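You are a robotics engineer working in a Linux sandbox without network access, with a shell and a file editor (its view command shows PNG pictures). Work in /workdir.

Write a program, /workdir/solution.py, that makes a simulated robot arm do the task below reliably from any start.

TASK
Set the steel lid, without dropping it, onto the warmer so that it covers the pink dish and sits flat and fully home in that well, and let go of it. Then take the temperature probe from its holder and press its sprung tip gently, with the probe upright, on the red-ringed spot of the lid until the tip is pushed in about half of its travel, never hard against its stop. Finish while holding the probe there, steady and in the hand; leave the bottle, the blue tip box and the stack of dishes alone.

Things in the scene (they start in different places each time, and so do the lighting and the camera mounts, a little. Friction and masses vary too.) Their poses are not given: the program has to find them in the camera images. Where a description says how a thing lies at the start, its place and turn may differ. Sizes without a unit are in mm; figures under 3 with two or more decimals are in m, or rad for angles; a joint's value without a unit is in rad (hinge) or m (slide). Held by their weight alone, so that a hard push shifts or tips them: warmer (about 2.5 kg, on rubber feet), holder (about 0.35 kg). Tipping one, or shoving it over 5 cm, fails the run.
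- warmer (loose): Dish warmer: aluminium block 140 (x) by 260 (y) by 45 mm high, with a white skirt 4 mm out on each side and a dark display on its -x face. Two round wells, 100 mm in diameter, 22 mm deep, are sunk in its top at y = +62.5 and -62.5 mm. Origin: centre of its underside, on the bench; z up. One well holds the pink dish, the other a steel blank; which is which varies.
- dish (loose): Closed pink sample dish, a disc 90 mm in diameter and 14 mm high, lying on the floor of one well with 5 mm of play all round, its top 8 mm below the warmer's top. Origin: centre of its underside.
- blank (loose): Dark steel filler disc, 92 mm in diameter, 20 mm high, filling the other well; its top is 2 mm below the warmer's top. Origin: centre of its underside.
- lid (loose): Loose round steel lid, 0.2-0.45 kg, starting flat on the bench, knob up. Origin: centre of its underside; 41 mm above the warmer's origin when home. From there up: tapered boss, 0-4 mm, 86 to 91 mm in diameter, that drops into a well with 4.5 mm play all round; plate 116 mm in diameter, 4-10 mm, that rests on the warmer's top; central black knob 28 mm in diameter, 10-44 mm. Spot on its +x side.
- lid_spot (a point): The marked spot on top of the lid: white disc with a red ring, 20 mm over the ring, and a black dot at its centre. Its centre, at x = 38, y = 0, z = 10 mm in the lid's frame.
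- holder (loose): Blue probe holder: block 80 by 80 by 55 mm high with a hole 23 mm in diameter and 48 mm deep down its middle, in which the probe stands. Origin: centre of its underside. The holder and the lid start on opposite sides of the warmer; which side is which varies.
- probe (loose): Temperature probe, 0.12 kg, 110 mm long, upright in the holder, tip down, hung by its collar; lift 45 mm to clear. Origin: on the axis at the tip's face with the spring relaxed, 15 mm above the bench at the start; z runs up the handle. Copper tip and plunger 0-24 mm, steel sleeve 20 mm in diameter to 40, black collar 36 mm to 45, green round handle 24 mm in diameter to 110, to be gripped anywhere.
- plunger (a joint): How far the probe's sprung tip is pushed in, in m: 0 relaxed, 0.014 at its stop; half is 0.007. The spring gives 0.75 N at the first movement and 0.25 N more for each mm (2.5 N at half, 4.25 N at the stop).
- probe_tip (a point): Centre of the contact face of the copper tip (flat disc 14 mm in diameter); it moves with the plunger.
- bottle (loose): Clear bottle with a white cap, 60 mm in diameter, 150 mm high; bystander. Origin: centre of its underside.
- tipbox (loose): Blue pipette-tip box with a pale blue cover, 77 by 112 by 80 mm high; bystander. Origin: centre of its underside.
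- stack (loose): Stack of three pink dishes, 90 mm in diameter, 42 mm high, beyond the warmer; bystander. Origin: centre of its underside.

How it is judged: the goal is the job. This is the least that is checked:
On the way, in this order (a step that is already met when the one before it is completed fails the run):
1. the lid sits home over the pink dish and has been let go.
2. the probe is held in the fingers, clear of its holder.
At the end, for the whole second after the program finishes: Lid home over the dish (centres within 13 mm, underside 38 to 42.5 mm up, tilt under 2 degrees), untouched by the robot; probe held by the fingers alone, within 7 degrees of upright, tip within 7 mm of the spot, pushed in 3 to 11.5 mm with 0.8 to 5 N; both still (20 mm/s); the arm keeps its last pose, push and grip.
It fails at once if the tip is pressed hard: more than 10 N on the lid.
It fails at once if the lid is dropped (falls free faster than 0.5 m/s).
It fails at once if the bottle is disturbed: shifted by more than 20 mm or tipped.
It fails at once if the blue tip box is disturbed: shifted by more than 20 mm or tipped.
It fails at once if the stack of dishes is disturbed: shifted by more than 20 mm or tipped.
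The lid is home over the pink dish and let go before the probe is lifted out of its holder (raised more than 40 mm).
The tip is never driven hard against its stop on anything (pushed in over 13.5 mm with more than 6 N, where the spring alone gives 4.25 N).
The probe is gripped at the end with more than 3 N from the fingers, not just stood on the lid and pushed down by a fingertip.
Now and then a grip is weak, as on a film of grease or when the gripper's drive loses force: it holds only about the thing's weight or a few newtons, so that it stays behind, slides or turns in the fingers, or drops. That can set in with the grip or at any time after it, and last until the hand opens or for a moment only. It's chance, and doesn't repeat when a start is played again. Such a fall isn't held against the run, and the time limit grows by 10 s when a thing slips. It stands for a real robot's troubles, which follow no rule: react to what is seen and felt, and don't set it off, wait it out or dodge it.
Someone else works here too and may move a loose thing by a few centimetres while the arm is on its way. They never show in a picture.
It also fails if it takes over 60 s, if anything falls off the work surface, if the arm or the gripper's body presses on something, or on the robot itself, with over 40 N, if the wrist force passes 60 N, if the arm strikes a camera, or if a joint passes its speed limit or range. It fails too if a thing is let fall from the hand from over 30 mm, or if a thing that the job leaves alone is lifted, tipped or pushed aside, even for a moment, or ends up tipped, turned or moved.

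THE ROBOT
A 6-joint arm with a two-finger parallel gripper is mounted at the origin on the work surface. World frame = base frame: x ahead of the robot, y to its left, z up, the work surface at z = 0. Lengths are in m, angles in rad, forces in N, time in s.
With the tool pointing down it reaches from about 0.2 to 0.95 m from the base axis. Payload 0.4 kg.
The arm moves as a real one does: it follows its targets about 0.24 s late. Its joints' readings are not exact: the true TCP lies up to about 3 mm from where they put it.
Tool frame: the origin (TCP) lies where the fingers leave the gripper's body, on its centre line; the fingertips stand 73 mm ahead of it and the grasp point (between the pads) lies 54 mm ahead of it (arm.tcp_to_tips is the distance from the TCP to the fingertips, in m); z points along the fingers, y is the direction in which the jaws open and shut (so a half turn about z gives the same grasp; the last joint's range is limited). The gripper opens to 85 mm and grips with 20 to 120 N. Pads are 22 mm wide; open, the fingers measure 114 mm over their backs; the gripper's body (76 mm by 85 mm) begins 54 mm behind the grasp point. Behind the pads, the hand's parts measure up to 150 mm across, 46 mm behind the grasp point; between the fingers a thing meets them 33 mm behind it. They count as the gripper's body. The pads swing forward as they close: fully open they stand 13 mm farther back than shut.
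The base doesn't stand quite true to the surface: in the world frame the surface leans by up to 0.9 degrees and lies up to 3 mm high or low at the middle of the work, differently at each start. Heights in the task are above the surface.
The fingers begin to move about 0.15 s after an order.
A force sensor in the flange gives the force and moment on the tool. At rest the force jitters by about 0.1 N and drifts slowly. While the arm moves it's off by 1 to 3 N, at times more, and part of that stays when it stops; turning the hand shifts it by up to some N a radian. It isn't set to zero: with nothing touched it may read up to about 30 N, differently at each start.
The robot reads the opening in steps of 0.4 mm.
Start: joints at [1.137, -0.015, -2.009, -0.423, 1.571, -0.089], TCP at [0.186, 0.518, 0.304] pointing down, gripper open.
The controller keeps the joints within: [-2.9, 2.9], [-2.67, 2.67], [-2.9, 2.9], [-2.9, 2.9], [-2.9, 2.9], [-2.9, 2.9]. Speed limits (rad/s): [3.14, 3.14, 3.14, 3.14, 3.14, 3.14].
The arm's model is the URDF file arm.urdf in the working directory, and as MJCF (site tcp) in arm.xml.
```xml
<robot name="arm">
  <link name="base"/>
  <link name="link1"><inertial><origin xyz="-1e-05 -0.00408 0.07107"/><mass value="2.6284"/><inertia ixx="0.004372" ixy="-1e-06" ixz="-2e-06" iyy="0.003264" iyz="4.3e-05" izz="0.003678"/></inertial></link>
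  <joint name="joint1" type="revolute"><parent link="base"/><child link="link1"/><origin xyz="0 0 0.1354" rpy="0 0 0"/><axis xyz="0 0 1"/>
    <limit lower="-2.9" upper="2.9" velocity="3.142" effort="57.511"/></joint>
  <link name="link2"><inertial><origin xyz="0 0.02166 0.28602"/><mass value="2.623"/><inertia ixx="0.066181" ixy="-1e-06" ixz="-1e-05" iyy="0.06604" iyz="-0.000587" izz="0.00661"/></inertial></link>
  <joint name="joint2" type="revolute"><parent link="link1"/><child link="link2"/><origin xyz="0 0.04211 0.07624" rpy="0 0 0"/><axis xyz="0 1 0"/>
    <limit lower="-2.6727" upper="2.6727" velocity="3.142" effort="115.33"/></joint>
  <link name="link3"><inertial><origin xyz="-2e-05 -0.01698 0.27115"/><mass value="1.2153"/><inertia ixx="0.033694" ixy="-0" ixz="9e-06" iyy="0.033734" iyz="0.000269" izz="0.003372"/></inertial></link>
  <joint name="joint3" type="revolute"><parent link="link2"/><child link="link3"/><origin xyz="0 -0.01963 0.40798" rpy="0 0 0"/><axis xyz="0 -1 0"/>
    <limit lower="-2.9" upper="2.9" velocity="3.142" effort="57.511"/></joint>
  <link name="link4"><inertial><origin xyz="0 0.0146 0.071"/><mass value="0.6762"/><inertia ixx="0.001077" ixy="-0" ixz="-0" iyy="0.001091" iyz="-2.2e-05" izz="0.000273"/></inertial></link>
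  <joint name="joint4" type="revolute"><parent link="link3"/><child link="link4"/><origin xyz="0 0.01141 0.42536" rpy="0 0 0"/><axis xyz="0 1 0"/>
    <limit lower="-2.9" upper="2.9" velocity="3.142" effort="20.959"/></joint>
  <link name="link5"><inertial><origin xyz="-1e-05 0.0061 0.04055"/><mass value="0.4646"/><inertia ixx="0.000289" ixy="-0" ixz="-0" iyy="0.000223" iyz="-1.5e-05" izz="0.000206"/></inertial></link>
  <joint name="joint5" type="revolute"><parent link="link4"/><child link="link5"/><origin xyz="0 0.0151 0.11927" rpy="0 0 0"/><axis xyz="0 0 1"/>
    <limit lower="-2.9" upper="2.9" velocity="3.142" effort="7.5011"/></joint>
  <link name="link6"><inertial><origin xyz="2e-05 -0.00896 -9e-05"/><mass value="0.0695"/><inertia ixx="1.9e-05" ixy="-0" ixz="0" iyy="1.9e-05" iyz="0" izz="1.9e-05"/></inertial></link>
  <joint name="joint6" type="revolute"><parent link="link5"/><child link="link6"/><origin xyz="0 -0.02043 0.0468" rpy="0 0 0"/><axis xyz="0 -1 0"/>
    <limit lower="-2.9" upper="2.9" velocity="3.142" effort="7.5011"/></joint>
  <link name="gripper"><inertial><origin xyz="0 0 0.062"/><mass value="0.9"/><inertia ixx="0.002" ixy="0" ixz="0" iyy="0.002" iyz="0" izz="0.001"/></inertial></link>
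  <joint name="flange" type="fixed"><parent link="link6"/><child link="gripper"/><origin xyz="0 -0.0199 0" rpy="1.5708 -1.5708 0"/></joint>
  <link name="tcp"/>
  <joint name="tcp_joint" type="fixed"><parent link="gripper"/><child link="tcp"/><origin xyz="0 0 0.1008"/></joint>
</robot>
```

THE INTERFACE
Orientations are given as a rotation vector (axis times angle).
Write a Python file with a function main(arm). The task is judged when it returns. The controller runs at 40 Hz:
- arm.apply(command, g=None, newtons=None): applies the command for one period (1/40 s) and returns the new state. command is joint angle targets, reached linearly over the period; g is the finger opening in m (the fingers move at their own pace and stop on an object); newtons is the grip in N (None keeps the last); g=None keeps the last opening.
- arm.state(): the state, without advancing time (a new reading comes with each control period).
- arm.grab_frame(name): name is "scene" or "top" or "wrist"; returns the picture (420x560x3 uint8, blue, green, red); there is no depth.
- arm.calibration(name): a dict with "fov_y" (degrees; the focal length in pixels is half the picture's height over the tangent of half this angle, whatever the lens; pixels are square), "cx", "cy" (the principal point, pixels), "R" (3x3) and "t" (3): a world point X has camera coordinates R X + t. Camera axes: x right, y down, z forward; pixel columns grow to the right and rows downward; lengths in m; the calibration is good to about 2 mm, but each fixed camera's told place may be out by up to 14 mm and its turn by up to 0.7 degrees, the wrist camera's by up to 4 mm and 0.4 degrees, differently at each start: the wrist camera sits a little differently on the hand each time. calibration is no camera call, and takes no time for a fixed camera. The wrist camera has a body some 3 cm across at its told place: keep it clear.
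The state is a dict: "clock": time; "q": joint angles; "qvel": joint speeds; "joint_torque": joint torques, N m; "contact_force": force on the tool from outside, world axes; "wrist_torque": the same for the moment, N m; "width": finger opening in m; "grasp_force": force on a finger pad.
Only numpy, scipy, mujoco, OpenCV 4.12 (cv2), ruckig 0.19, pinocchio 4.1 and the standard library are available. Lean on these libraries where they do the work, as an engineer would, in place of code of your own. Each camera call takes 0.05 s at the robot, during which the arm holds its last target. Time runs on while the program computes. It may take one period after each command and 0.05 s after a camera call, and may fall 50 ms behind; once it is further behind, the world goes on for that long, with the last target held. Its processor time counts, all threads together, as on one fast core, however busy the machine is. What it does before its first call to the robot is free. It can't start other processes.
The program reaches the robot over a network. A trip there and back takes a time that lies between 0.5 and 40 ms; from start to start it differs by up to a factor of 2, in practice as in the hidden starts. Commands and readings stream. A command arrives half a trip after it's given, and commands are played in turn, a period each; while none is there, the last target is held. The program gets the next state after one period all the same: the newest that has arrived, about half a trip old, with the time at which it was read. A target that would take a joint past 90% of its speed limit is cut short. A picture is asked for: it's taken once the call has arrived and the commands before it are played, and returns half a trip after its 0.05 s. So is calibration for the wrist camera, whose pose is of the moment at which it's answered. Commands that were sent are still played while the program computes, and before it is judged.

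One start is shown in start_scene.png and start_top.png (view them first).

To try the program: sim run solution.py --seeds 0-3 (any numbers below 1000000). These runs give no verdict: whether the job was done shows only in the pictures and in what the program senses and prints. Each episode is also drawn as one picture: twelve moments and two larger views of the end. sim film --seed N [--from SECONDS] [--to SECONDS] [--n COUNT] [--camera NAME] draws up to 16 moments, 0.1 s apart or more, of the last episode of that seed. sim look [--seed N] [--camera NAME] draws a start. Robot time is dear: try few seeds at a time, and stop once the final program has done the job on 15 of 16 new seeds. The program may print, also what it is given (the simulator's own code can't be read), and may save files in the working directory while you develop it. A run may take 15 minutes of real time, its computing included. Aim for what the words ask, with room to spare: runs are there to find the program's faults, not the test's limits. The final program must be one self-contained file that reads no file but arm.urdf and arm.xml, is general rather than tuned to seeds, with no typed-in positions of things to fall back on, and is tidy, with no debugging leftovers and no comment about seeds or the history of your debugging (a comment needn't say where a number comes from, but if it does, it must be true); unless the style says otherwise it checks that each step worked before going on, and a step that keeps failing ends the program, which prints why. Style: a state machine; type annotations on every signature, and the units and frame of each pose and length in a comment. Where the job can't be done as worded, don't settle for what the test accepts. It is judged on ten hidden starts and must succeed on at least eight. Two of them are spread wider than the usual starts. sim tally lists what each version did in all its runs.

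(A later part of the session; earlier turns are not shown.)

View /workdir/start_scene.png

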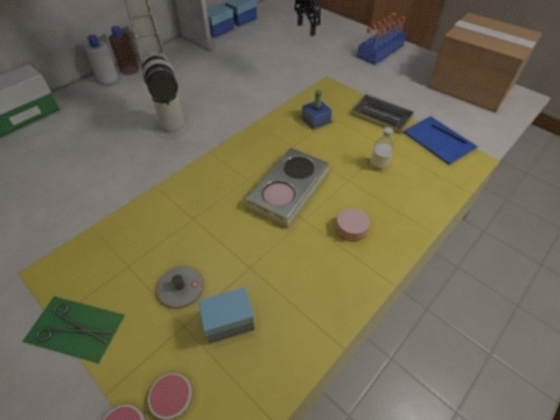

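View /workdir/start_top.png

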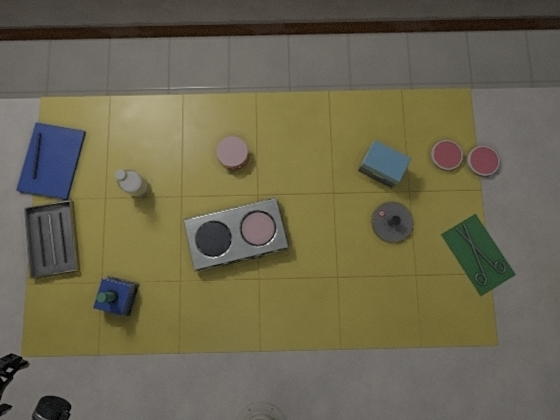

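```bash
cd /workdir; cat > dev/finders.py <<'E'


def likeliest(view: View, outline: Callable[[Array], Array], candidates: list[Array],
              contrast: tuple[float, float, float], keep: int = 1) -> list[Array]:
    """The `keep` parameter sets whose outlines have the most `contrast` across them."""
    pixels, ahead = view.project(np.stack([outline(values) for values in candidates], axis=1))
    along = ahead - pixels
    outward = 3 * along[..., ::-1] * (-1, 1) / np.linalg.norm(along, axis=-1, keepdims=True)
    change = (view.sample(pixels + outward) - view.sample(pixels - outward)) @ np.array(contrast)
    return [candidates[k] for k in np.argsort(-np.clip(change, -0.3, 0.3).mean(axis=1))[:keep]]


# ---------------------------------------------------------------------------- finding things

@dataclass(frozen=True)
class Pose:
    """Place (m) and turn of one frame in another; in the world unless a comment says otherwise."""
    p: Array
    rot: Array

    def __matmul__(self, other: Pose) -> Pose:
        return Pose(self.point(other.p), self.rot @ other.rot)

    def point(self, local: Array) -> Array:
        """Points (m) of this frame, in the outer frame."""
        return np.asarray(local) @ self.rot.T + self.p

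    def inverse(self) -> Pose:
        return Pose(-self.rot.T @ self.p, self.rot.T)

    def shifted(self, by: Array) -> Pose:
        """The pose moved `by` a vector (m) of the outer frame."""
        return Pose(self.p + by, self.rot)


@dataclass
class Layout:
    """Where things were last seen: world points, m."""
    lid: Array          # centre of the underside
    well: Array         # centre of the rim of the dish's well
    blank: Array        # centre of the rim of the other well
    holder: Array       # centre of the top
    bottle: Array       # centre of the top
    tipbox: Array       # centre of the top


def seek_dish(plan: Plan) -> Array | None:
    """Rough centre of the well that holds the dish, which may be half hidden."""
    seen = plan.at(DISH_TOP)
    disc = plan.mean(seen.pink, 0.030, DISH_RADIUS) - plan.mean(seen.pink, 0.048, 0.058)
    return plan.best(disc * plan.mean(seen.grey, 0.052, 0.066), 0.1, WARMER_TOP)


def seek_blank(plan: Plan, allowed: Array) -> Array | None:
    """Rough centre of the well that holds the blank, among the `allowed` cells."""
    seen = plan.at(WARMER_TOP)
    darker = plan.mean(seen.light, 0.051, 0.060) - plan.mean(seen.light, 0.040, 0.049)
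    return plan.best(darker * plan.mean(seen.grey, 0.0, 0.064) * allowed, 0.1, WARMER_TOP)


def seek_holder(plan: Plan) -> Array | None:
    """Rough centre of the holder's top: a small blue square with something else in its middle."""
    seen = plan.at(HOLDER_TOP)
    blue = seen.blue * (1 - seen.pale_blue)
    score = (plan.mean(blue, 0.022, 0.042) - plan.mean(blue, 0.056, 0.070)
             - 0.5 * plan.mean(seen.blue, 0.0, 0.014))
    return plan.best(score, 0.2, HOLDER_TOP)


def survey(view: View) -> Layout:
    """Find everything in the top camera's picture, to a centimetre or two."""
    plan = Plan(view, np.array([0.55, 0.0]), (0.38, 0.62), 0.004)       # the arm's reach ahead
    well = needed(seek_dish(plan), "the pink dish")
    blank = needed(seek_blank(plan, abs(plan.distance(well) - WELL_PITCH) < 0.012), "the blank")
    clear = (plan.distance(well) > 0.085) & (plan.distance(blank) > 0.085)
    grey = plan.at(LID_TOP).grey
    score = plan.mean(grey, 0.030, 0.054) - plan.mean(grey, 0.062, 0.074)
    lid = needed(plan.best(score * clear, 0.4, 0.0), "the lid")
    holder = needed(seek_holder(plan), "the probe's holder")
    score = plan.mean(plan.at(TIPBOX_TOP).pale_blue, 0.0, 0.055)
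    tipbox = needed(plan.best(score, 0.2, TIPBOX_TOP), "the tip box")
    foot, body, cap = (plan.at(share * BOTTLE_TOP).grey for share in (0.15, 0.5, 0.95))
    score = (plan.mean(foot, 0.0, 0.024) * plan.mean(cap, 0.0, 0.014)
             * (plan.mean(body, 0.0, 0.028) - plan.mean(body, 0.042, 0.060)))
    clear &= (plan.distance((well + blank) / 2) > 0.09) & (plan.distance(lid) > 0.08)
    bottle = needed(plan.best(score * clear * near_warmer(plan, well, blank), 0.15, BOTTLE_TOP),
                    "the bottle")
    return Layout(lid, well, blank, holder, bottle, tipbox)


def near_warmer(plan: Plan, well: Array, blank: Array) -> Array:
    """0 for cells over the warmer or within 2 cm of it, 1 for the others."""
    middle, along = (well + blank) / 2, (well - blank) / gap(well, blank)
    x, y = plan.x - middle[0], plan.y - middle[1]
    return (abs(x * along[0] + y * along[1]) > 0.15) | (abs(y * along[0] - x * along[1]) > 0.09)


def locate_rim(view: View, rough: Array, least: float) -> Array | None:
    """Centre (world, m) of a well's rim, if at least the share `least` of it is seen."""
    centre, support = fit_shift(view, arc(WELL_RADIUS, count=72), rough, 0.004, (1, 0, 0), 5.0)
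    return centre if support >= least else None


def locate_blank(view: View, near: Array) -> Array | None:
    """Centre (world, m) of the rim of the blank's well, sought within 6 cm of `near`."""
    plan = Plan(view, near, (0.13, 0.13), 0.002)
    rough = seek_blank(plan, plan.distance(near) < 0.06)
    return None if rough is None else locate_rim(view, rough, 0.3)


def lid_outline(values: Array, eye: Array, span: float) -> Array:
    """Edge of the plate (`span` rad each way from the camera's side) and far edge of the knob.

    `values`: the lid's origin (world, m) and its lean about world x and y (rad).
    """
    lid = Pose(values[:3], turn(np.r_[values[3:], 0.0]))
    toward = lid.inverse().point(eye)
    side = np.arctan2(toward[1], toward[0])
    return lid.point(np.concatenate([arc(LID_RADIUS, side, span) + LID_TOP * UP,
                                     arc(KNOB_RADIUS, side + np.pi, 1.8, 16) + KNOB_TOP * UP], axis=1))


def locate_spot(view: View, near: Array, within: float) -> Array | None:
    """Centre (world, m) of the red ring, sought `within` m of `near` and at its height."""
    plan = Plan(view, near, (within + 0.02, within + 0.02), 0.001)
    red = ramp(plan.at(near[2]).red, 0.1, 0.4)
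    score = (plan.mean(red, 0.0065, 0.0095) - plan.mean(red, 0.0, 0.005)
             - plan.mean(red, 0.0115, 0.014))
    rough = plan.best(score * (plan.distance(near) < within), 0.2, near[2])
    if rough is None:
        return None
    centre, support = fit_shift(view, arc(SPOT_RADIUS, count=32), rough, 1e-5, (0, -1, 0), 3.0)
    return centre if support > 0.3 else None


def locate_lid(view: View, near: Array, within: float) -> Pose | None:
    """World pose of the lid, level or leaning, sought `within` m of its origin's place `near`."""
    knob_height = near[2] + KNOB_TOP
    plan = Plan(view, near, (within + 0.06, within + 0.06), 0.002)
    seen = plan.at(knob_height)
    darker = plan.mean(seen.light, 0.017, 0.026) - plan.mean(seen.light, 0.0, 0.012)
    marked = ramp(plan.mean(ramp(seen.red, 0.25, 0.45), 0.015, 0.056), 0.0, 0.004)
    score = darker * plan.mean(seen.grey, 0.0, 0.036) ** 2 * (0.3 + 0.7 * marked)
    knob = plan.best(score * (plan.distance(near) < within), 0.08, knob_height)
    if knob is None:
        return None

    def resting(height: float, lean: Array) -> Array:
        """The lid with its origin at `height` m and its knob where it is seen."""
        rise = turn(lean) @ (KNOB_TOP * UP)
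        top = view.eye + (knob - view.eye) * (height + rise[2] - view.eye[2]) / (knob - view.eye)[2]
        return np.r_[top - rise, lean[:2]]

    def outline(values: Array) -> Array:
        return lid_outline(values, view.eye, np.pi)

    def fit(starts: list[Array], lean_spread: float) -> tuple[Array, float]:
        spread = np.array([0.01, 0.01, 0.006, lean_spread, lean_spread])
        fits = [fit_outline(view, outline, start, spread, (0.5, 1, 1), 7.0, False) for start in starts]
        return max(fits, key=lambda result: result[1])

    values, support = fit([resting(height, 0 * UP) for height in (0.0, LID_HOME)], 0.01)
    if support < 0.75:
        leaning = [resting(LID_RADIUS * np.sin(lean), lean * heading(yaw))
                   for lean in np.arange(0.2, 0.95, 0.12) for yaw in np.arange(0, 6.2, np.pi / 12)]
        other, other_support = fit(likeliest(view, outline, leaning, (0, 0, 1), 3), 0.1)
        if other_support > support + 0.1:
            values, support = other, other_support
    return Pose(values[:3], turn(np.r_[values[3:], 0.0])) if support > 0.4 else None


def locate_held_lid(view: View, expected: Array) -> Array | None:
    """World origin (m) of the level lid in the hand, which may have slid down from `expected`."""
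    def outline(origin: Array) -> Array:
        return lid_outline(np.r_[origin, 0.0, 0.0], view.eye, 1.6)

    best, most = None, 0.45
    for drop in (0.0, 0.007, 0.014, 0.021):
        origin, support = fit_outline(view, outline, expected - drop * UP, np.full(3, 0.005),
                                      (0.5, 1, 1), 8.0, False)
        if support > most:
            best, most = origin, support
        if most > 0.7:
            break
    return best


def locate_holder(view: View, near: Array) -> Array | None:
    """Centre (world, m) of the holder's top, sought within about 7 cm of `near`."""
    rough = seek_holder(Plan(view, near, (0.14, 0.14), 0.002))
    if rough is None:
        return None
    edge = square(HOLDER_HALF)

    def outline(values: Array) -> Array:
        return edge @ turn(values[3] * UP).T + values[:3]

    contrast = (-0.7, 0.0, 1.0)
    starts = [np.r_[rough + (x, y, 0), yaw] for yaw in np.arange(0, np.pi / 2, 0.1)
              for x in (-0.004, 0, 0.004) for y in (-0.004, 0, 0.004)]
    values, support = fit_outline(view, outline, likeliest(view, outline, starts, contrast)[0],
                                  np.array([0.01, 0.01, 0.006, 0.1]), contrast)
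    return values[:3] if support > 0.5 else None


def locate_probe(view: View, expected: Pose, pivot: float, slides: bool) -> Pose | None:
    """World pose of the probe near `expected`, from the two ends of its green handle.

    It may have turned about the point `pivot` m up its axis. If it `slides` it may have moved
    along its axis, as between the pads; otherwise across it, as in the holder.
    """
    toward = expected.inverse().point(view.eye)
    side = np.arctan2(toward[1], toward[0])
    ends = np.concatenate([arc(HANDLE_RADIUS, side, 1.4, 24) + COLLAR_TOP * UP,
                           arc(HANDLE_RADIUS, side + np.pi, 1.4, 24) + PROBE_LENGTH * UP], axis=1)

    def pose(values: Array) -> Pose:
        """`values`: shift (m) and lean about x and y (rad), in the expected probe's frame."""
        lean = turn(np.r_[values[3:], 0.0])
        return expected @ Pose(pivot * UP + lean @ (values[:3] - pivot * UP), lean)

    def outline(values: Array) -> Array:
        return pose(values).point(ends)

    if slides:
        starts = [np.array([0, 0, z, 0, lean]) for z in np.arange(-0.039, 0.013, 0.003)
                  for lean in np.arange(-0.24, 0.25, 0.06)]
        spread = np.array([1e-5, 0.002, 0.005, 0.02, 0.05])
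    else:
        starts = [np.array([x, y, 0, 0, 0]) for x in (-0.003, 0, 0.003) for y in (-0.003, 0, 0.003)]
        spread = np.array([0.003, 0.003, 1e-5, 0.02, 0.02])
    start = likeliest(view, outline, starts, (0, 1, 0))[0]
    values, support = fit_outline(view, outline, start, spread, (0, 1, 0), 5.0)
    return pose(values) if support > 0.5 else None
E
cat > dev/robot.py <<'E'


# ---------------------------------------------------------------------------- the robot

PERIOD = 0.025                  # s
GRASP_DEPTH = 0.054             # m from the TCP to the grasp point, along tool z
OPENING = 0.060                 # m between the pads when they go round a thing
GRIP = 70.0                     # N
TRAVEL_HEIGHT = 0.25            # world z (m) of the TCP at which the empty hand clears everything
FLIP = np.diag([1.0, -1.0, -1.0])


def pointing_down(position: Array, yaw: float) -> Pose:
    """Tool pose at a world `position` (m), with the camera on the side `yaw` rad from world x."""
    return Pose(np.array(position, float), turn(yaw * UP) @ FLIP)


class Robot:
    """Cartesian moves, the gripper, the force sensor and the cameras."""

    def __init__(self, arm: Any) -> None:
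        self.arm = arm
        self.model = mujoco.MjModel.from_xml_path("arm.xml")
        self.data = mujoco.MjData(self.model)
        self.state = arm.state()
        self.joints = np.array(self.state["q"])             # last target, rad
        self.target = self.forward(self.joints)             # last target of the tool
        self.forces = deque([self.state["contact_force"]], maxlen=40)       # world, N
        self.wrist = arm.calibration("wrist")
        camera = Pose(np.array(self.wrist["t"]), np.array(self.wrist["R"])).inverse()
        self.mount = self.target.inverse() @ camera         # the wrist camera in the tool frame

    def forward(self, joints: Array) -> Pose:
        """Tool pose at the given joint angles (rad)."""
        self.data.qpos[:] = joints
        mujoco.mj_kinematics(self.model, self.data)
        site = self.data.site("tcp")
        return Pose(site.xpos.copy(), site.xmat.reshape(3, 3).copy())

    def inverse(self, goal: Pose, joints: Array) -> Array | None:
        """Joint angles (rad) near `joints` that give the tool pose `goal`, if within range."""
        jacobian = np.zeros((6, 6))
        for _ in range(20):
            pose = self.forward(joints)
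            error = np.r_[goal.p - pose.p, Rotation.from_matrix(goal.rot @ pose.rot.T).as_rotvec()]
            if abs(error).max() < 2e-5:
                return joints if (abs(joints) < self.model.jnt_range[:, 1] - 0.05).all() else None
            mujoco.mj_comPos(self.model, self.data)
            mujoco.mj_jacSite(self.model, self.data, jacobian[:3], jacobian[3:], 0)
            joints = joints + np.linalg.solve(jacobian.T @ jacobian + 1e-5 * np.eye(6),
                                              jacobian.T @ error)
        return None

    @property
    def pose(self) -> Pose:
        """Tool pose as the joints read."""
        return self.forward(self.state["q"])

    def force(self, periods: int = 3) -> Array:
        """Force on the tool (world, N, not zeroed), averaged over the last `periods`."""
        return np.mean(list(self.forces)[-periods:], axis=0)

    def grips(self, width: float) -> bool:
        """Whether the fingers press firmly on something about `width` m across."""
        return abs(self.state["width"] - width) < 0.005 and self.state["grasp_force"] > GRIP / 4

    def tick(self, opening: float | None = None) -> None:
        """Send the joint target, and perhaps a finger opening (m), for one period."""
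        self.state = self.arm.apply(self.joints, opening, None if opening is None else GRIP)
        self.forces.append(self.state["contact_force"])

    def wait(self, seconds: float) -> None:
        for _ in range(round(seconds / PERIOD)):
            self.tick()

    def command(self, pose: Pose) -> None:
        """Make `pose` the tool's target for one period."""
        joints = self.inverse(pose, self.joints)
        if joints is None:
            raise Abort(f"the tool cannot reach {np.round(pose.p, 3)}")
        self.joints, self.target = joints, pose
        self.tick()

    def move(self, goal: Pose, speed: float = 0.55, acceleration: float = 1.5,
             stop: Callable[[], bool] = lambda: False) -> bool:
        """Move the target straight to `goal` (m/s, m/s^2). False if `stop` cut the move short."""
        start = self.target
        spin = Rotation.from_matrix(goal.rot @ start.rot.T).as_rotvec()
        length = max(np.linalg.norm(goal.p - start.p), 0.3 * np.linalg.norm(spin), 1e-5)
        limits, profile = ruckig.InputParameter(1), ruckig.Trajectory(1)
        limits.target_position, limits.max_velocity = [length], [speed]
        limits.max_acceleration, limits.max_jerk = [acceleration], [8 * acceleration]
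        ruckig.Ruckig(1).calculate(limits, profile)
        for time in np.arange(PERIOD, profile.duration + PERIOD, PERIOD):
            share = profile.at_time(min(time, profile.duration))[0][0] / length
            self.command(Pose(start.p + share * (goal.p - start.p), turn(share * spin) @ start.rot))
            if stop():
                return False
        return True

    def settle(self, stop: Callable[[], bool] = lambda: False) -> bool:
        """Wait, for a second at most, until the arm has caught up. False if `stop` came first."""
        for _ in range(40):
            before = self.pose.p
            self.tick()
            if stop():
                return False
            now = self.pose.p
            if np.linalg.norm(now - self.target.p) < 0.0015 and np.linalg.norm(now - before) < 0.0002:
                break
        return True

    def touch(self, goal: Pose, speed: float, push: float) -> bool:
        """Move down to `goal`; if pushed up by `push` N more than now, stop there and say so."""
        free = self.force(6)[2]

        def pushed() -> bool:
            return bool(self.force()[2] - free > push)

        if self.move(goal, speed, 1.0, pushed) and self.settle(pushed):
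            return False
        self.command(Pose(np.r_[self.target.p[:2], self.pose.p[2]], self.target.rot))
        return True

    def fingers(self, opening: float) -> None:
        """Open or shut the fingers to `opening` (m) and wait until they stop."""
        self.tick(opening)
        self.wait(0.2)
        for _ in range(30):
            before = self.state["width"]
            self.wait(2 * PERIOD)
            if abs(self.state["width"] - before) < 0.0005:
                break

    def look(self) -> tuple[View, Pose]:
        """A picture from the wrist camera once the arm is still, and the tool's pose in it."""
        self.settle()
        before = self.state["q"]
        picture = self.arm.grab_frame("wrist")
        self.state = self.arm.state()
        tool = self.forward((before + self.state["q"]) / 2)
        world = (tool @ self.mount).inverse()
        return View(picture, self.wrist, world.rot, world.p), tool

    def overview(self) -> View:
        """A picture from the top camera."""
        lens = self.arm.calibration("top")
        return View(self.arm.grab_frame("top"), lens, np.array(lens["R"]), np.array(lens["t"]))


# ---------------------------------------------------------------------------- keeping clear

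# The hand as balls: centre in the tool frame and radius, m.
HAND = np.array([[0.0, side * 0.050, 0.008, 0.028] for side in (-1, 1)]
                + [[0.0, side * 0.036, 0.050, 0.018] for side in (-1, 1)]
                + [[0.0, 0.0, depth, 0.048] for depth in (-0.03, -0.09, -0.15)])
CAMERA_RADIUS = 0.022           # m
MARGIN = 0.035                  # m of room wanted, as the top camera's places are rough


def crowding(balls: Array, posts: Array) -> Array:
    """How far (m) world `balls` (..., n, 4) reach into the margin of `posts`, at worst.

    A post is an upright cylinder: the world centre of its top and its radius, m.
    """
    balls = balls[..., None, :]
    across = np.linalg.norm(balls[..., :2] - posts[:, :2], axis=-1) - posts[:, 3]
    above = np.maximum(balls[..., 2] - posts[:, 2], 0.0)
    room = np.where(across > 0, np.hypot(across, 2 * above), across + 2 * above) - balls[..., 3]
    return np.maximum(MARGIN - room, 0.0).max(axis=(-1, -2))


def detour(start: Array, end: Array, radius: float, posts: Array) -> list[Array]:
    """World waypoints (m) that take a disc of `radius` m from `start` to `end` round `posts`."""
    along = end - start
    aside = np.cross(UP, along) / max(gap(start, end), 1e-6)
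    vias = np.array([start + share * along + offset * aside for share in (0.5, 0.0, 0.25, 0.75, 1.0)
                     for offset in (0.0, -0.03, 0.03, -0.06, 0.06, -0.09, 0.09, -0.13, 0.13)])
    shares = np.linspace(0, 1, 16)[None, :, None]
    cost = np.where(np.arange(len(vias)) == 0, 0.0, 0.04)
    for fixed in (start, end):
        points = fixed + shares * (vias - fixed)[:, None]
        across = np.linalg.norm(points[:, :, None, :2] - posts[:, :2], axis=-1) - posts[:, 3] - radius
        squeeze = np.maximum(MARGIN - across, 0.0).max(axis=2) / MARGIN
        cost += np.linalg.norm(vias - fixed, axis=1) * (1 + 15 * (squeeze ** 2).mean(axis=1))
    best = int(np.argmin(cost))
    return [end] if best == 0 else [vias[best], end]
E
cat > dev/errors.py <<'E'


class Retry(Exception):
    """A step did not work; the job goes on from the state `again`, or the same one."""

    def __init__(self, reason: str, again: State | None = None) -> None:
        super().__init__(reason)
        self.again = again


class Abort(Exception):
    """The job cannot go on."""


def needed(found: Found | None, name: str, again: State | None = None) -> Found:
    """Pass on what was found, or ask for another try."""
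    if found is None:
        raise Retry(f"cannot see {name}", again)
    return found
E
sed -i 's/from typing import Any, Callable/from typing import Any, Callable, TypeVar/; s/^Array = np.ndarray/Array = np.ndarray\nFound = TypeVar("Found")/' dev/head.py
cat > dev/job.py <<'E'


# ---------------------------------------------------------------------------- the job

KNOB_GRIP = 0.035               # m up the lid's axis at which the grasp point is put
HANDLE_GRIP = 0.087             # m up the probe's axis at which the grasp point is put
LID_CARRY = WARMER_TOP + 0.017  # world z (m) of the lid's underside while it is carried
STAND_OFF = 0.058               # m short of the well, where the camera sees past the lid into it
PRESS_DEPTH = 0.007             # m: half of the plunger's travel
PRELOAD, STIFFNESS = 0.75, 250.0        # the plunger's spring: N, N/m
MAX_TRIES = 4                   # failures of one state that end the job


class State(Enum):
    SURVEY = auto()
    FIND_LID = auto()
    GRASP_LID = auto()
    CARRY_LID = auto()
    SEAT_LID = auto()
    CHECK_LID = auto()
    FIND_PROBE = auto()
    GRASP_PROBE = auto()
    AIM_PROBE = auto()
    PRESS = auto()
    REGRIP_PROBE = auto()
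    DONE = auto()


class Job:
    """The state machine: each state is the method of its name, which returns the next state."""

    layout: Layout
    lid: Pose               # world
    lid_in_hand: Array      # the lid's origin in the tool frame, m
    probe: Pose             # world, as last seen out of the hand
    probe_in_hand: Pose     # tool frame
    spot: Array             # world, m

    def __init__(self, robot: Robot) -> None:
        self.robot = robot
        self.yaw = 0.0      # rad from world x to the camera's side of the hand

    def run(self) -> None:
        state, failures = State.SURVEY, Counter()
        while state is not State.DONE:
            print(f"{self.robot.state['clock']:5.1f} s  {state.name}")
            try:
                state = getattr(self, state.name.lower())()
            except Retry as trouble:
                print(f"         {trouble}")
                failures[state] += 1
                if failures[state] >= MAX_TRIES:
                    raise Abort(f"{state.name} failed {MAX_TRIES} times: {trouble}") from trouble
                state = trouble.again or state

    # -- helpers

    def posts(self, with_probe: bool) -> Array:
        """The tall things on the bench, as posts (see `crowding`)."""
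        layout = self.layout
        posts = [np.r_[layout.bottle, BOTTLE_RADIUS], np.r_[layout.tipbox, np.hypot(*TIPBOX_HALF)]]
        if with_probe:
            posts += [np.r_[layout.holder[:2], PROBE_REST + PROBE_LENGTH, COLLAR_RADIUS],
                      np.r_[layout.holder, HOLDER_HALF]]
        return np.array(posts)

    def crowded(self, tool: Pose, with_probe: bool) -> float:
        """How far (m) the hand at `tool` reaches into the margin of the tall things."""
        balls = np.vstack([HAND, np.r_[self.robot.mount.p, CAMERA_RADIUS]])
        return float(crowding(np.c_[tool.point(balls[:, :3]), balls[:, 3]], self.posts(with_probe)))

    def choose_yaw(self, poses: Callable[[float], list[Pose]], with_probe: bool) -> None:
        """Take the yaw nearest world x at which the hand has room in all of `poses(yaw)`."""
        def cost(yaw: float) -> float:
            return max(self.crowded(pose, with_probe) for pose in poses(yaw)) + 0.012 * abs(yaw)

        self.yaw = float(min(np.linspace(-1.8, 1.8, 19), key=cost))

    def down_at(self, point: Array, height: float, back: float = 0.0) -> Pose:
        """Tool pose at world z `height`, `back` m behind `point` as the camera faces (all m)."""
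        return pointing_down(np.r_[point[:2], height] - back * heading(self.yaw), self.yaw)

    def travel(self, goal: Pose) -> None:
        """Take the open hand to `goal`, rising clear of things first if it is low."""
        here = self.robot.target
        if here.p[2] < TRAVEL_HEIGHT - 0.02:
            back = (TRAVEL_HEIGHT - here.p[2]) / -here.rot[2, 2]
            self.robot.move(here.shifted(-min(back, 0.06) * here.rot[:, 2]))
            self.robot.move(Pose(np.r_[self.robot.target.p[:2], TRAVEL_HEIGHT], here.rot))
        self.robot.move(goal)

    # -- the lid

    def survey(self) -> State:
        self.robot.tick(OPENING)
        self.layout = survey(self.robot.overview())
        NOTE(self.layout)
        return State.FIND_LID

    def knob_grasp(self, lid: Pose, yaw: float) -> Pose:
        """Tool pose that grips the knob of `lid`, along its axis."""
        return lid @ pointing_down((KNOB_GRIP + GRASP_DEPTH) * UP, yaw)

    def see_lid(self, view: View, within: float) -> None:
        """Update the lid's pose; a lean too small to tell from noise is taken as none."""
        lid = needed(locate_lid(view, self.layout.lid, within), "the lid", State.FIND_LID)
        NOTE('lid',lid.p*1e3,lid.rot[:2,2])
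        self.lid = lid if lid.rot[2, 2] < np.cos(0.04) else Pose(lid.p, np.eye(3))
        self.layout.lid = lid.p

    def find_lid(self) -> State:
        level = Pose(self.layout.lid, np.eye(3))
        self.choose_yaw(lambda yaw: [self.knob_grasp(level, yaw)], True)
        self.travel(self.down_at(level.p, TRAVEL_HEIGHT, 0.035))
        self.see_lid(self.robot.look()[0], 0.11)
        return State.GRASP_LID

    def grasp_lid(self) -> State:
        robot = self.robot
        aimed = self.lid.p
        self.choose_yaw(lambda yaw: [self.knob_grasp(self.lid, yaw)], True)
        robot.move(self.knob_grasp(self.lid, self.yaw).shifted(0.06 * self.lid.rot[:, 2]))
        self.see_lid(robot.look()[0], 0.06)
        if gap(aimed, self.lid.p) > 0.006:
            raise Retry("the lid has moved")
        grasp = self.knob_grasp(self.lid, self.yaw)
        if robot.touch(grasp, 0.12, 8.0):
            raise Retry("the fingers met something on the way to the knob", State.FIND_LID)
        robot.fingers(0.0)
        if not robot.grips(2 * KNOB_RADIUS):
            robot.fingers(OPENING)
            raise Retry("no firm grip on the knob", State.FIND_LID)
        self.lid_in_hand = grasp.inverse().point(self.lid.p)
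        height = max(LID_CARRY, self.lid.p[2] + 0.02) + self.lid_in_hand[2]
        robot.move(self.down_at(self.lid.p, height), 0.25, 1.0, self.lid_loose)
        self.check_held_lid(*robot.look())
        return State.CARRY_LID

    def lid_loose(self) -> bool:
        return not self.robot.grips(2 * KNOB_RADIUS)

    def check_held_lid(self, view: View, tool: Pose) -> None:
        """Measure the lid in the hand; if it is slipping, set it down to be gripped afresh."""
        expected = tool.point(self.lid_in_hand)
        origin = locate_held_lid(view, expected)
        NOTE('held lid',None if origin is None else (origin-expected)*1e3, self.robot.state['grasp_force'],self.robot.state['width'])
        if origin is not None and not self.lid_loose() and expected[2] - origin[2] < 0.005:
            self.lid_in_hand = tool.inverse().point(origin)
            return
        if self.robot.state["width"] > KNOB_RADIUS:
            self.robot.touch(self.robot.target.shifted(-expected[2] * UP), 0.04, 3.0)
        self.robot.fingers(OPENING)
        self.layout.lid = np.r_[expected[:2], 0.0]
        raise Retry("the lid slipped in the fingers", State.FIND_LID)

    def lid_at(self, origin: Array, yaw: float, back: float = 0.0) -> Pose:
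        """Tool pose that holds the lid's origin `back` m behind the world point `origin`."""
        tool = pointing_down(origin - back * heading(yaw), yaw)
        return tool.shifted(-tool.rot @ self.lid_in_hand)

    def carry_lid(self) -> State:
        robot, layout = self.robot, self.layout
        over = np.r_[layout.well[:2], LID_CARRY]
        self.choose_yaw(lambda yaw: [self.lid_at(over, yaw, back) for back in (0, STAND_OFF)], True)
        start = robot.target.point(self.lid_in_hand)
        for point in detour(start, over - STAND_OFF * heading(self.yaw), LID_RADIUS, self.posts(True)):
            if not robot.move(self.lid_at(point, self.yaw), 0.4, 1.0, self.lid_loose):
                break
        view, tool = robot.look()
        self.check_held_lid(view, tool)
        plan = Plan(view, layout.well, (0.12, 0.12), 0.0015)
        rough = seek_dish(plan)
        if rough is None:
            layout.well = layout.well - 0.03 * heading(self.yaw)
            raise Retry("cannot see the dish past the lid")
        well = locate_rim(view, rough, 0.3)
        NOTE('well',layout.well*1e3,rough*1e3,None if well is None else well*1e3)
        layout.blank = layout.blank + (rough - layout.well) * (1, 1, 0)
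        layout.well = rough if well is None else well
        if well is None or (well - tool.p) @ heading(self.yaw) < STAND_OFF - 0.018:
            raise Retry("too little of the well is in view")
        layout.blank = needed(locate_blank(view, layout.blank), "the blank")
        NOTE('blank',layout.blank*1e3,gap(layout.blank,well))
        return State.SEAT_LID

    def warmer_shift(self, view: View) -> Array:
        """How far (world, m) the warmer has moved since it was last seen, going by the blank."""
        blank = locate_blank(view, self.layout.blank)
        NOTE('blank',None if blank is None else blank*1e3)
        if blank is None or gap(blank, self.layout.blank) < 0.004:
            return np.zeros(3)
        shift = (blank - self.layout.blank) * (1, 1, 0)
        self.layout.blank, self.layout.well = blank, self.layout.well + shift
        return shift

    def seat_lid(self) -> State:
        robot = self.robot
        home = self.layout.well + (LID_HOME - WARMER_TOP) * UP
        robot.move(self.lid_at(home + 0.012 * UP, self.yaw), 0.2, 0.8)
        if self.warmer_shift(robot.look()[0]).any():
            raise Retry("the warmer has moved", State.CARRY_LID)
        touched = robot.touch(self.lid_at(home - 0.008 * UP, self.yaw), 0.014, 4.5)
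        self.layout.lid = robot.pose.point(self.lid_in_hand)
        NOTE('touch',touched,(self.layout.lid-home)*1e3)
        robot.fingers(OPENING)
        return State.CHECK_LID

    def check_lid(self) -> State:
        self.travel(self.down_at(self.layout.well, TRAVEL_HEIGHT, 0.025))
        view, _ = self.robot.look()
        placed = self.layout.lid
        self.warmer_shift(view)
        self.see_lid(view, 0.08)
        NOTE('off',(self.lid.p-self.layout.well)*1e3)
        if gap(self.lid.p, self.layout.well) > 0.0055 or self.lid.rot[2, 2] < 1.0:
            raise Retry("the lid is not home in the well", State.GRASP_LID)
        top = np.r_[self.lid.p[:2], placed[2] + LID_TOP]
        self.spot = needed(locate_spot(view, top, SPOT_OFFSET + 0.006), "the spot")
        NOTE('spot',self.spot*1e3,gap(self.spot,self.lid.p))
        return State.FIND_PROBE

    # -- the probe

    def see_probe(self, view: View) -> None:
        """Update the poses of the holder and of the probe that stands in it."""
        holder = needed(locate_holder(view, self.layout.holder), "the holder", State.FIND_PROBE)
        self.layout.holder = holder
        hung = Pose(holder + (PROBE_REST - HOLDER_TOP) * UP, turn(self.yaw * UP))
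        self.probe = needed(locate_probe(view, hung, HANDLE_GRIP, False), "the probe in its holder",
                            State.FIND_PROBE)
        NOTE('holder',holder*1e3,(self.probe.p-hung.p)*1e3,self.probe.rot[:2,2])

    def handle_grasp(self, probe: Pose, yaw: float) -> Pose:
        """Tool pose that grips the handle of the upright `probe` from above."""
        return pointing_down(probe.point(HANDLE_GRIP * UP) + GRASP_DEPTH * UP, yaw)

    def find_probe(self) -> State:
        hung = Pose(self.layout.holder + (PROBE_REST - HOLDER_TOP) * UP, np.eye(3))
        self.choose_yaw(lambda yaw: [self.handle_grasp(hung, yaw)], False)
        self.travel(self.down_at(hung.p, TRAVEL_HEIGHT, 0.02))
        self.see_probe(self.robot.look()[0])
        return State.GRASP_PROBE

    def grasp_probe(self) -> State:
        robot = self.robot
        aimed = self.probe.p
        robot.move(self.handle_grasp(self.probe, self.yaw).shifted(0.055 * UP))
        self.see_probe(robot.look()[0])
        if gap(aimed, self.probe.p) > 0.006:
            raise Retry("the holder has moved")
        grasp = self.handle_grasp(self.probe, self.yaw)
        if robot.touch(grasp, 0.12, 8.0):
            raise Retry("the fingers met something on the way to the handle", State.FIND_PROBE)
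        robot.fingers(0.0)
        if self.take_hold():
            robot.move(grasp.shifted(0.03 * UP), 0.2, 1.0)
            slid = self.probe_slip(*robot.look())
            if slid is not None and slid < 0.002 and not self.probe_loose():
                return State.AIM_PROBE
            robot.touch(grasp, 0.05, 3.0)
        robot.fingers(OPENING)
        raise Retry("no firm grip on the probe", State.FIND_PROBE)

    def probe_loose(self) -> bool:
        return not self.robot.grips(2 * HANDLE_RADIUS)

    def take_hold(self) -> bool:
        """Measure the probe in the fingers just shut on it; false if it is not firmly there."""
        view, tool = self.robot.look()
        probe = locate_probe(view, self.probe, HANDLE_GRIP, False)
        if probe is None or self.probe_loose():
            return False
        self.probe_in_hand = tool.inverse() @ probe
        NOTE('hold',self.probe_in_hand.p*1e3,self.probe_in_hand.rot[:2,2])
        return True

    def probe_slip(self, view: View, tool: Pose) -> float | None:
        """Measure the probe in the hand again: how far (m) its tip has slipped; None if gone."""
        expected = tool @ self.probe_in_hand
        pivot = expected.inverse().point(tool.point(GRASP_DEPTH * UP))[2]
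        probe = locate_probe(view, expected, pivot, True)
        NOTE('slip',None if probe is None else ((probe.p-expected.p)*1e3,probe.rot[:2,2]),self.robot.state['grasp_force'],self.robot.state['width'])
        if probe is None or self.robot.state["width"] < HANDLE_RADIUS:
            return None
        self.probe_in_hand = tool.inverse() @ probe
        moved = expected.inverse().point(probe.p)
        return float(max(abs(moved[2]), abs(moved[0]) / 2))

    def tip_at(self, tip: Array) -> Pose:
        """Tool pose that holds the probe upright with its relaxed tip at a world point (m)."""
        rot = pointing_down(tip, self.yaw).rot
        axis = rot @ self.probe_in_hand.rot[:, 2]
        if axis[2] < np.cos(0.03):
            rot = Rotation.align_vectors([UP], [axis])[0].as_matrix() @ rot
        return Pose(tip - rot @ self.probe_in_hand.p, rot)

    def check_held_probe(self, view: View, tool: Pose) -> float:
        """How far (m) the probe has slipped since it was last seen."""
        slid = self.probe_slip(view, tool)
        if slid is None:
            raise Abort("the probe has fallen out of the hand")
        return slid

    def aim_probe(self) -> State:
        robot = self.robot
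        clear = self.spot[2] + KNOB_TOP - LID_TOP + 0.012       # world z of the tip, over the knob
        start = np.r_[robot.target.point(self.probe_in_hand.p)[:2], clear]
        robot.move(self.tip_at(start), 0.3, 1.2)
        self.choose_yaw(lambda yaw: [self.handle_grasp(Pose(self.spot, np.eye(3)), yaw)], False)
        end = np.r_[self.spot[:2], clear] - 0.01 * heading(self.yaw)
        for point in detour(start, end, 0.04, self.posts(False)[:1]):
            robot.move(self.tip_at(point), 0.45, 1.2)
        view, tool = robot.look()
        self.check_held_probe(view, tool)
        spot = locate_spot(view, self.spot, 0.06)
        if spot is None:
            self.spot = self.spot - 0.03 * heading(self.yaw)
            raise Retry("cannot see the spot past the probe")
        NOTE('spot',spot*1e3)
        self.spot = spot
        return State.PRESS

    def press(self) -> State:
        robot = self.robot
        robot.move(self.tip_at(self.spot + 0.005 * UP), 0.15, 0.8)
        view, tool = robot.look()
        if self.check_held_probe(view, tool) > 0.002:
            robot.move(self.tip_at(self.spot + 0.005 * UP), 0.05, 0.8)
            robot.settle()
        spot = locate_spot(view, self.spot, 0.004)
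        NOTE('spot',None if spot is None else spot*1e3)
        if spot is None:
            raise Retry("the spot is no longer under the tip", State.AIM_PROBE)
        robot.wait(0.3)
        free = robot.force(12)[2]
        robot.touch(self.tip_at(self.spot - PRESS_DEPTH * UP), 0.012, 3.8)
        robot.wait(0.4)
        push = robot.force(12)[2] - free
        view, tool = robot.look()
        if self.check_held_probe(view, tool) > 0.002 or self.probe_loose():
            raise Retry("the probe slips in the fingers", State.REGRIP_PROBE)
        seen = self.spot[2] - tool.point(self.probe_in_hand.p)[2]
        felt = (push - PRELOAD) / STIFFNESS
        NOTE('depth',seen*1e3,felt*1e3)
        if abs(felt - seen) > 0.004:
            self.spot = self.spot + 0.7 * (felt - seen) * UP
            raise Retry(f"the tip seems {seen * 1e3:.1f} mm in, but feels {felt * 1e3:.1f} mm in")
        depth = 0.6 * seen + 0.4 * felt
        robot.move(robot.target.shifted((depth - PRESS_DEPTH) * UP), 0.01, 0.5)
        robot.wait(0.3)
        if self.probe_loose():
            raise Retry("the grip has gone weak", State.REGRIP_PROBE)
        return State.DONE

    def regrip_probe(self) -> State:
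        """Stand the probe on the spot, where its spring bears its weight, and grip it afresh."""
        robot = self.robot
        robot.move(self.tip_at(self.spot - 0.002 * UP), 0.03, 0.5)
        robot.settle()
        self.probe = robot.pose @ self.probe_in_hand
        robot.fingers(2 * HANDLE_RADIUS + 0.008)
        robot.move(self.handle_grasp(self.probe, self.yaw), 0.1, 1.0)
        robot.settle()
        robot.fingers(0.0)
        if not self.take_hold():
            raise Retry("no firm grip on the probe")
        return State.PRESS


def main(arm: Any) -> None:
    cv2.setNumThreads(1)
    try:
        Job(Robot(arm)).run()
        print("Done: the lid is home and the probe is pressed on its spot.")
    except Abort as reason:
        print(f"Stopped: {reason}")
E
cat > dev/dbg.py <<'E'

SC=[];FITS=[]
np.set_printoptions(precision=3,suppress=True,linewidth=200)
def DBG(p,s,l): SC.append(round(float(s),2))
def DBGFIT(v,P,s): FITS.append((v.project(P),s)); SC.append('f%.2f'%s)
def NOTE(*a): print('           ',*a,' '.join(map(str,SC))); SC.clear()
E
cat > dev/build.sh <<'E'
cd /workdir/dev
cat head.py errors.py vision.py finders.py robot.py job.py > all.py
cat all.py dbg.py > lib.py
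cat lib.py rec.py > run.py
grep -v -E '^\s*(NOTE|DBG|DBGFIT)\(' all.py > ../solution.py
E
sh dev/build.sh
cat > dev/t2.py <<'E'
import sys,pickle,time; sys.path.insert(0,'dev')
from lib import *; from sheet import sheet
cal=pickle.load(open('dev/cal0.pkl','rb'))['top']; ims=[]; A=[]
for s in range(60):
    im=cv2.imread(f'dev/looks/top_{s}.png'); t=time.time(); v=View(im,cal,cal['R'],cal['t'])
    try: o=survey(v)
    except Retry as e: print(s,e,SC); SC.clear(); continue
    A.append(list(SC)); SC.clear(); t=time.time()-t
    for k,p in vars(o).items():
        u=tuple(v.project(p).astype(int)); cv2.circle(im,u,3,(0,0,255),-1); cv2.putText(im,k[:3],u,0,.6,(255,255,255),1)
    ims.append(cv2.resize(im[70:370,20:540],None,fx=.6,fy=.6,interpolation=cv2.INTER_AREA))
print(t,np.min(A,0),np.argmin(A,0),np.median(A,0)); sheet(ims,6,'dev/m0.png')
E
python dev/t2.py
```

View /workdir/dev/m0.png

```text
0.05489301681518555 [0.34 0.54 0.93 0.25 0.74 0.68] [25 54  6 25 15 13] [0.71  0.73  0.97  0.705 0.81  0.9  ]
```

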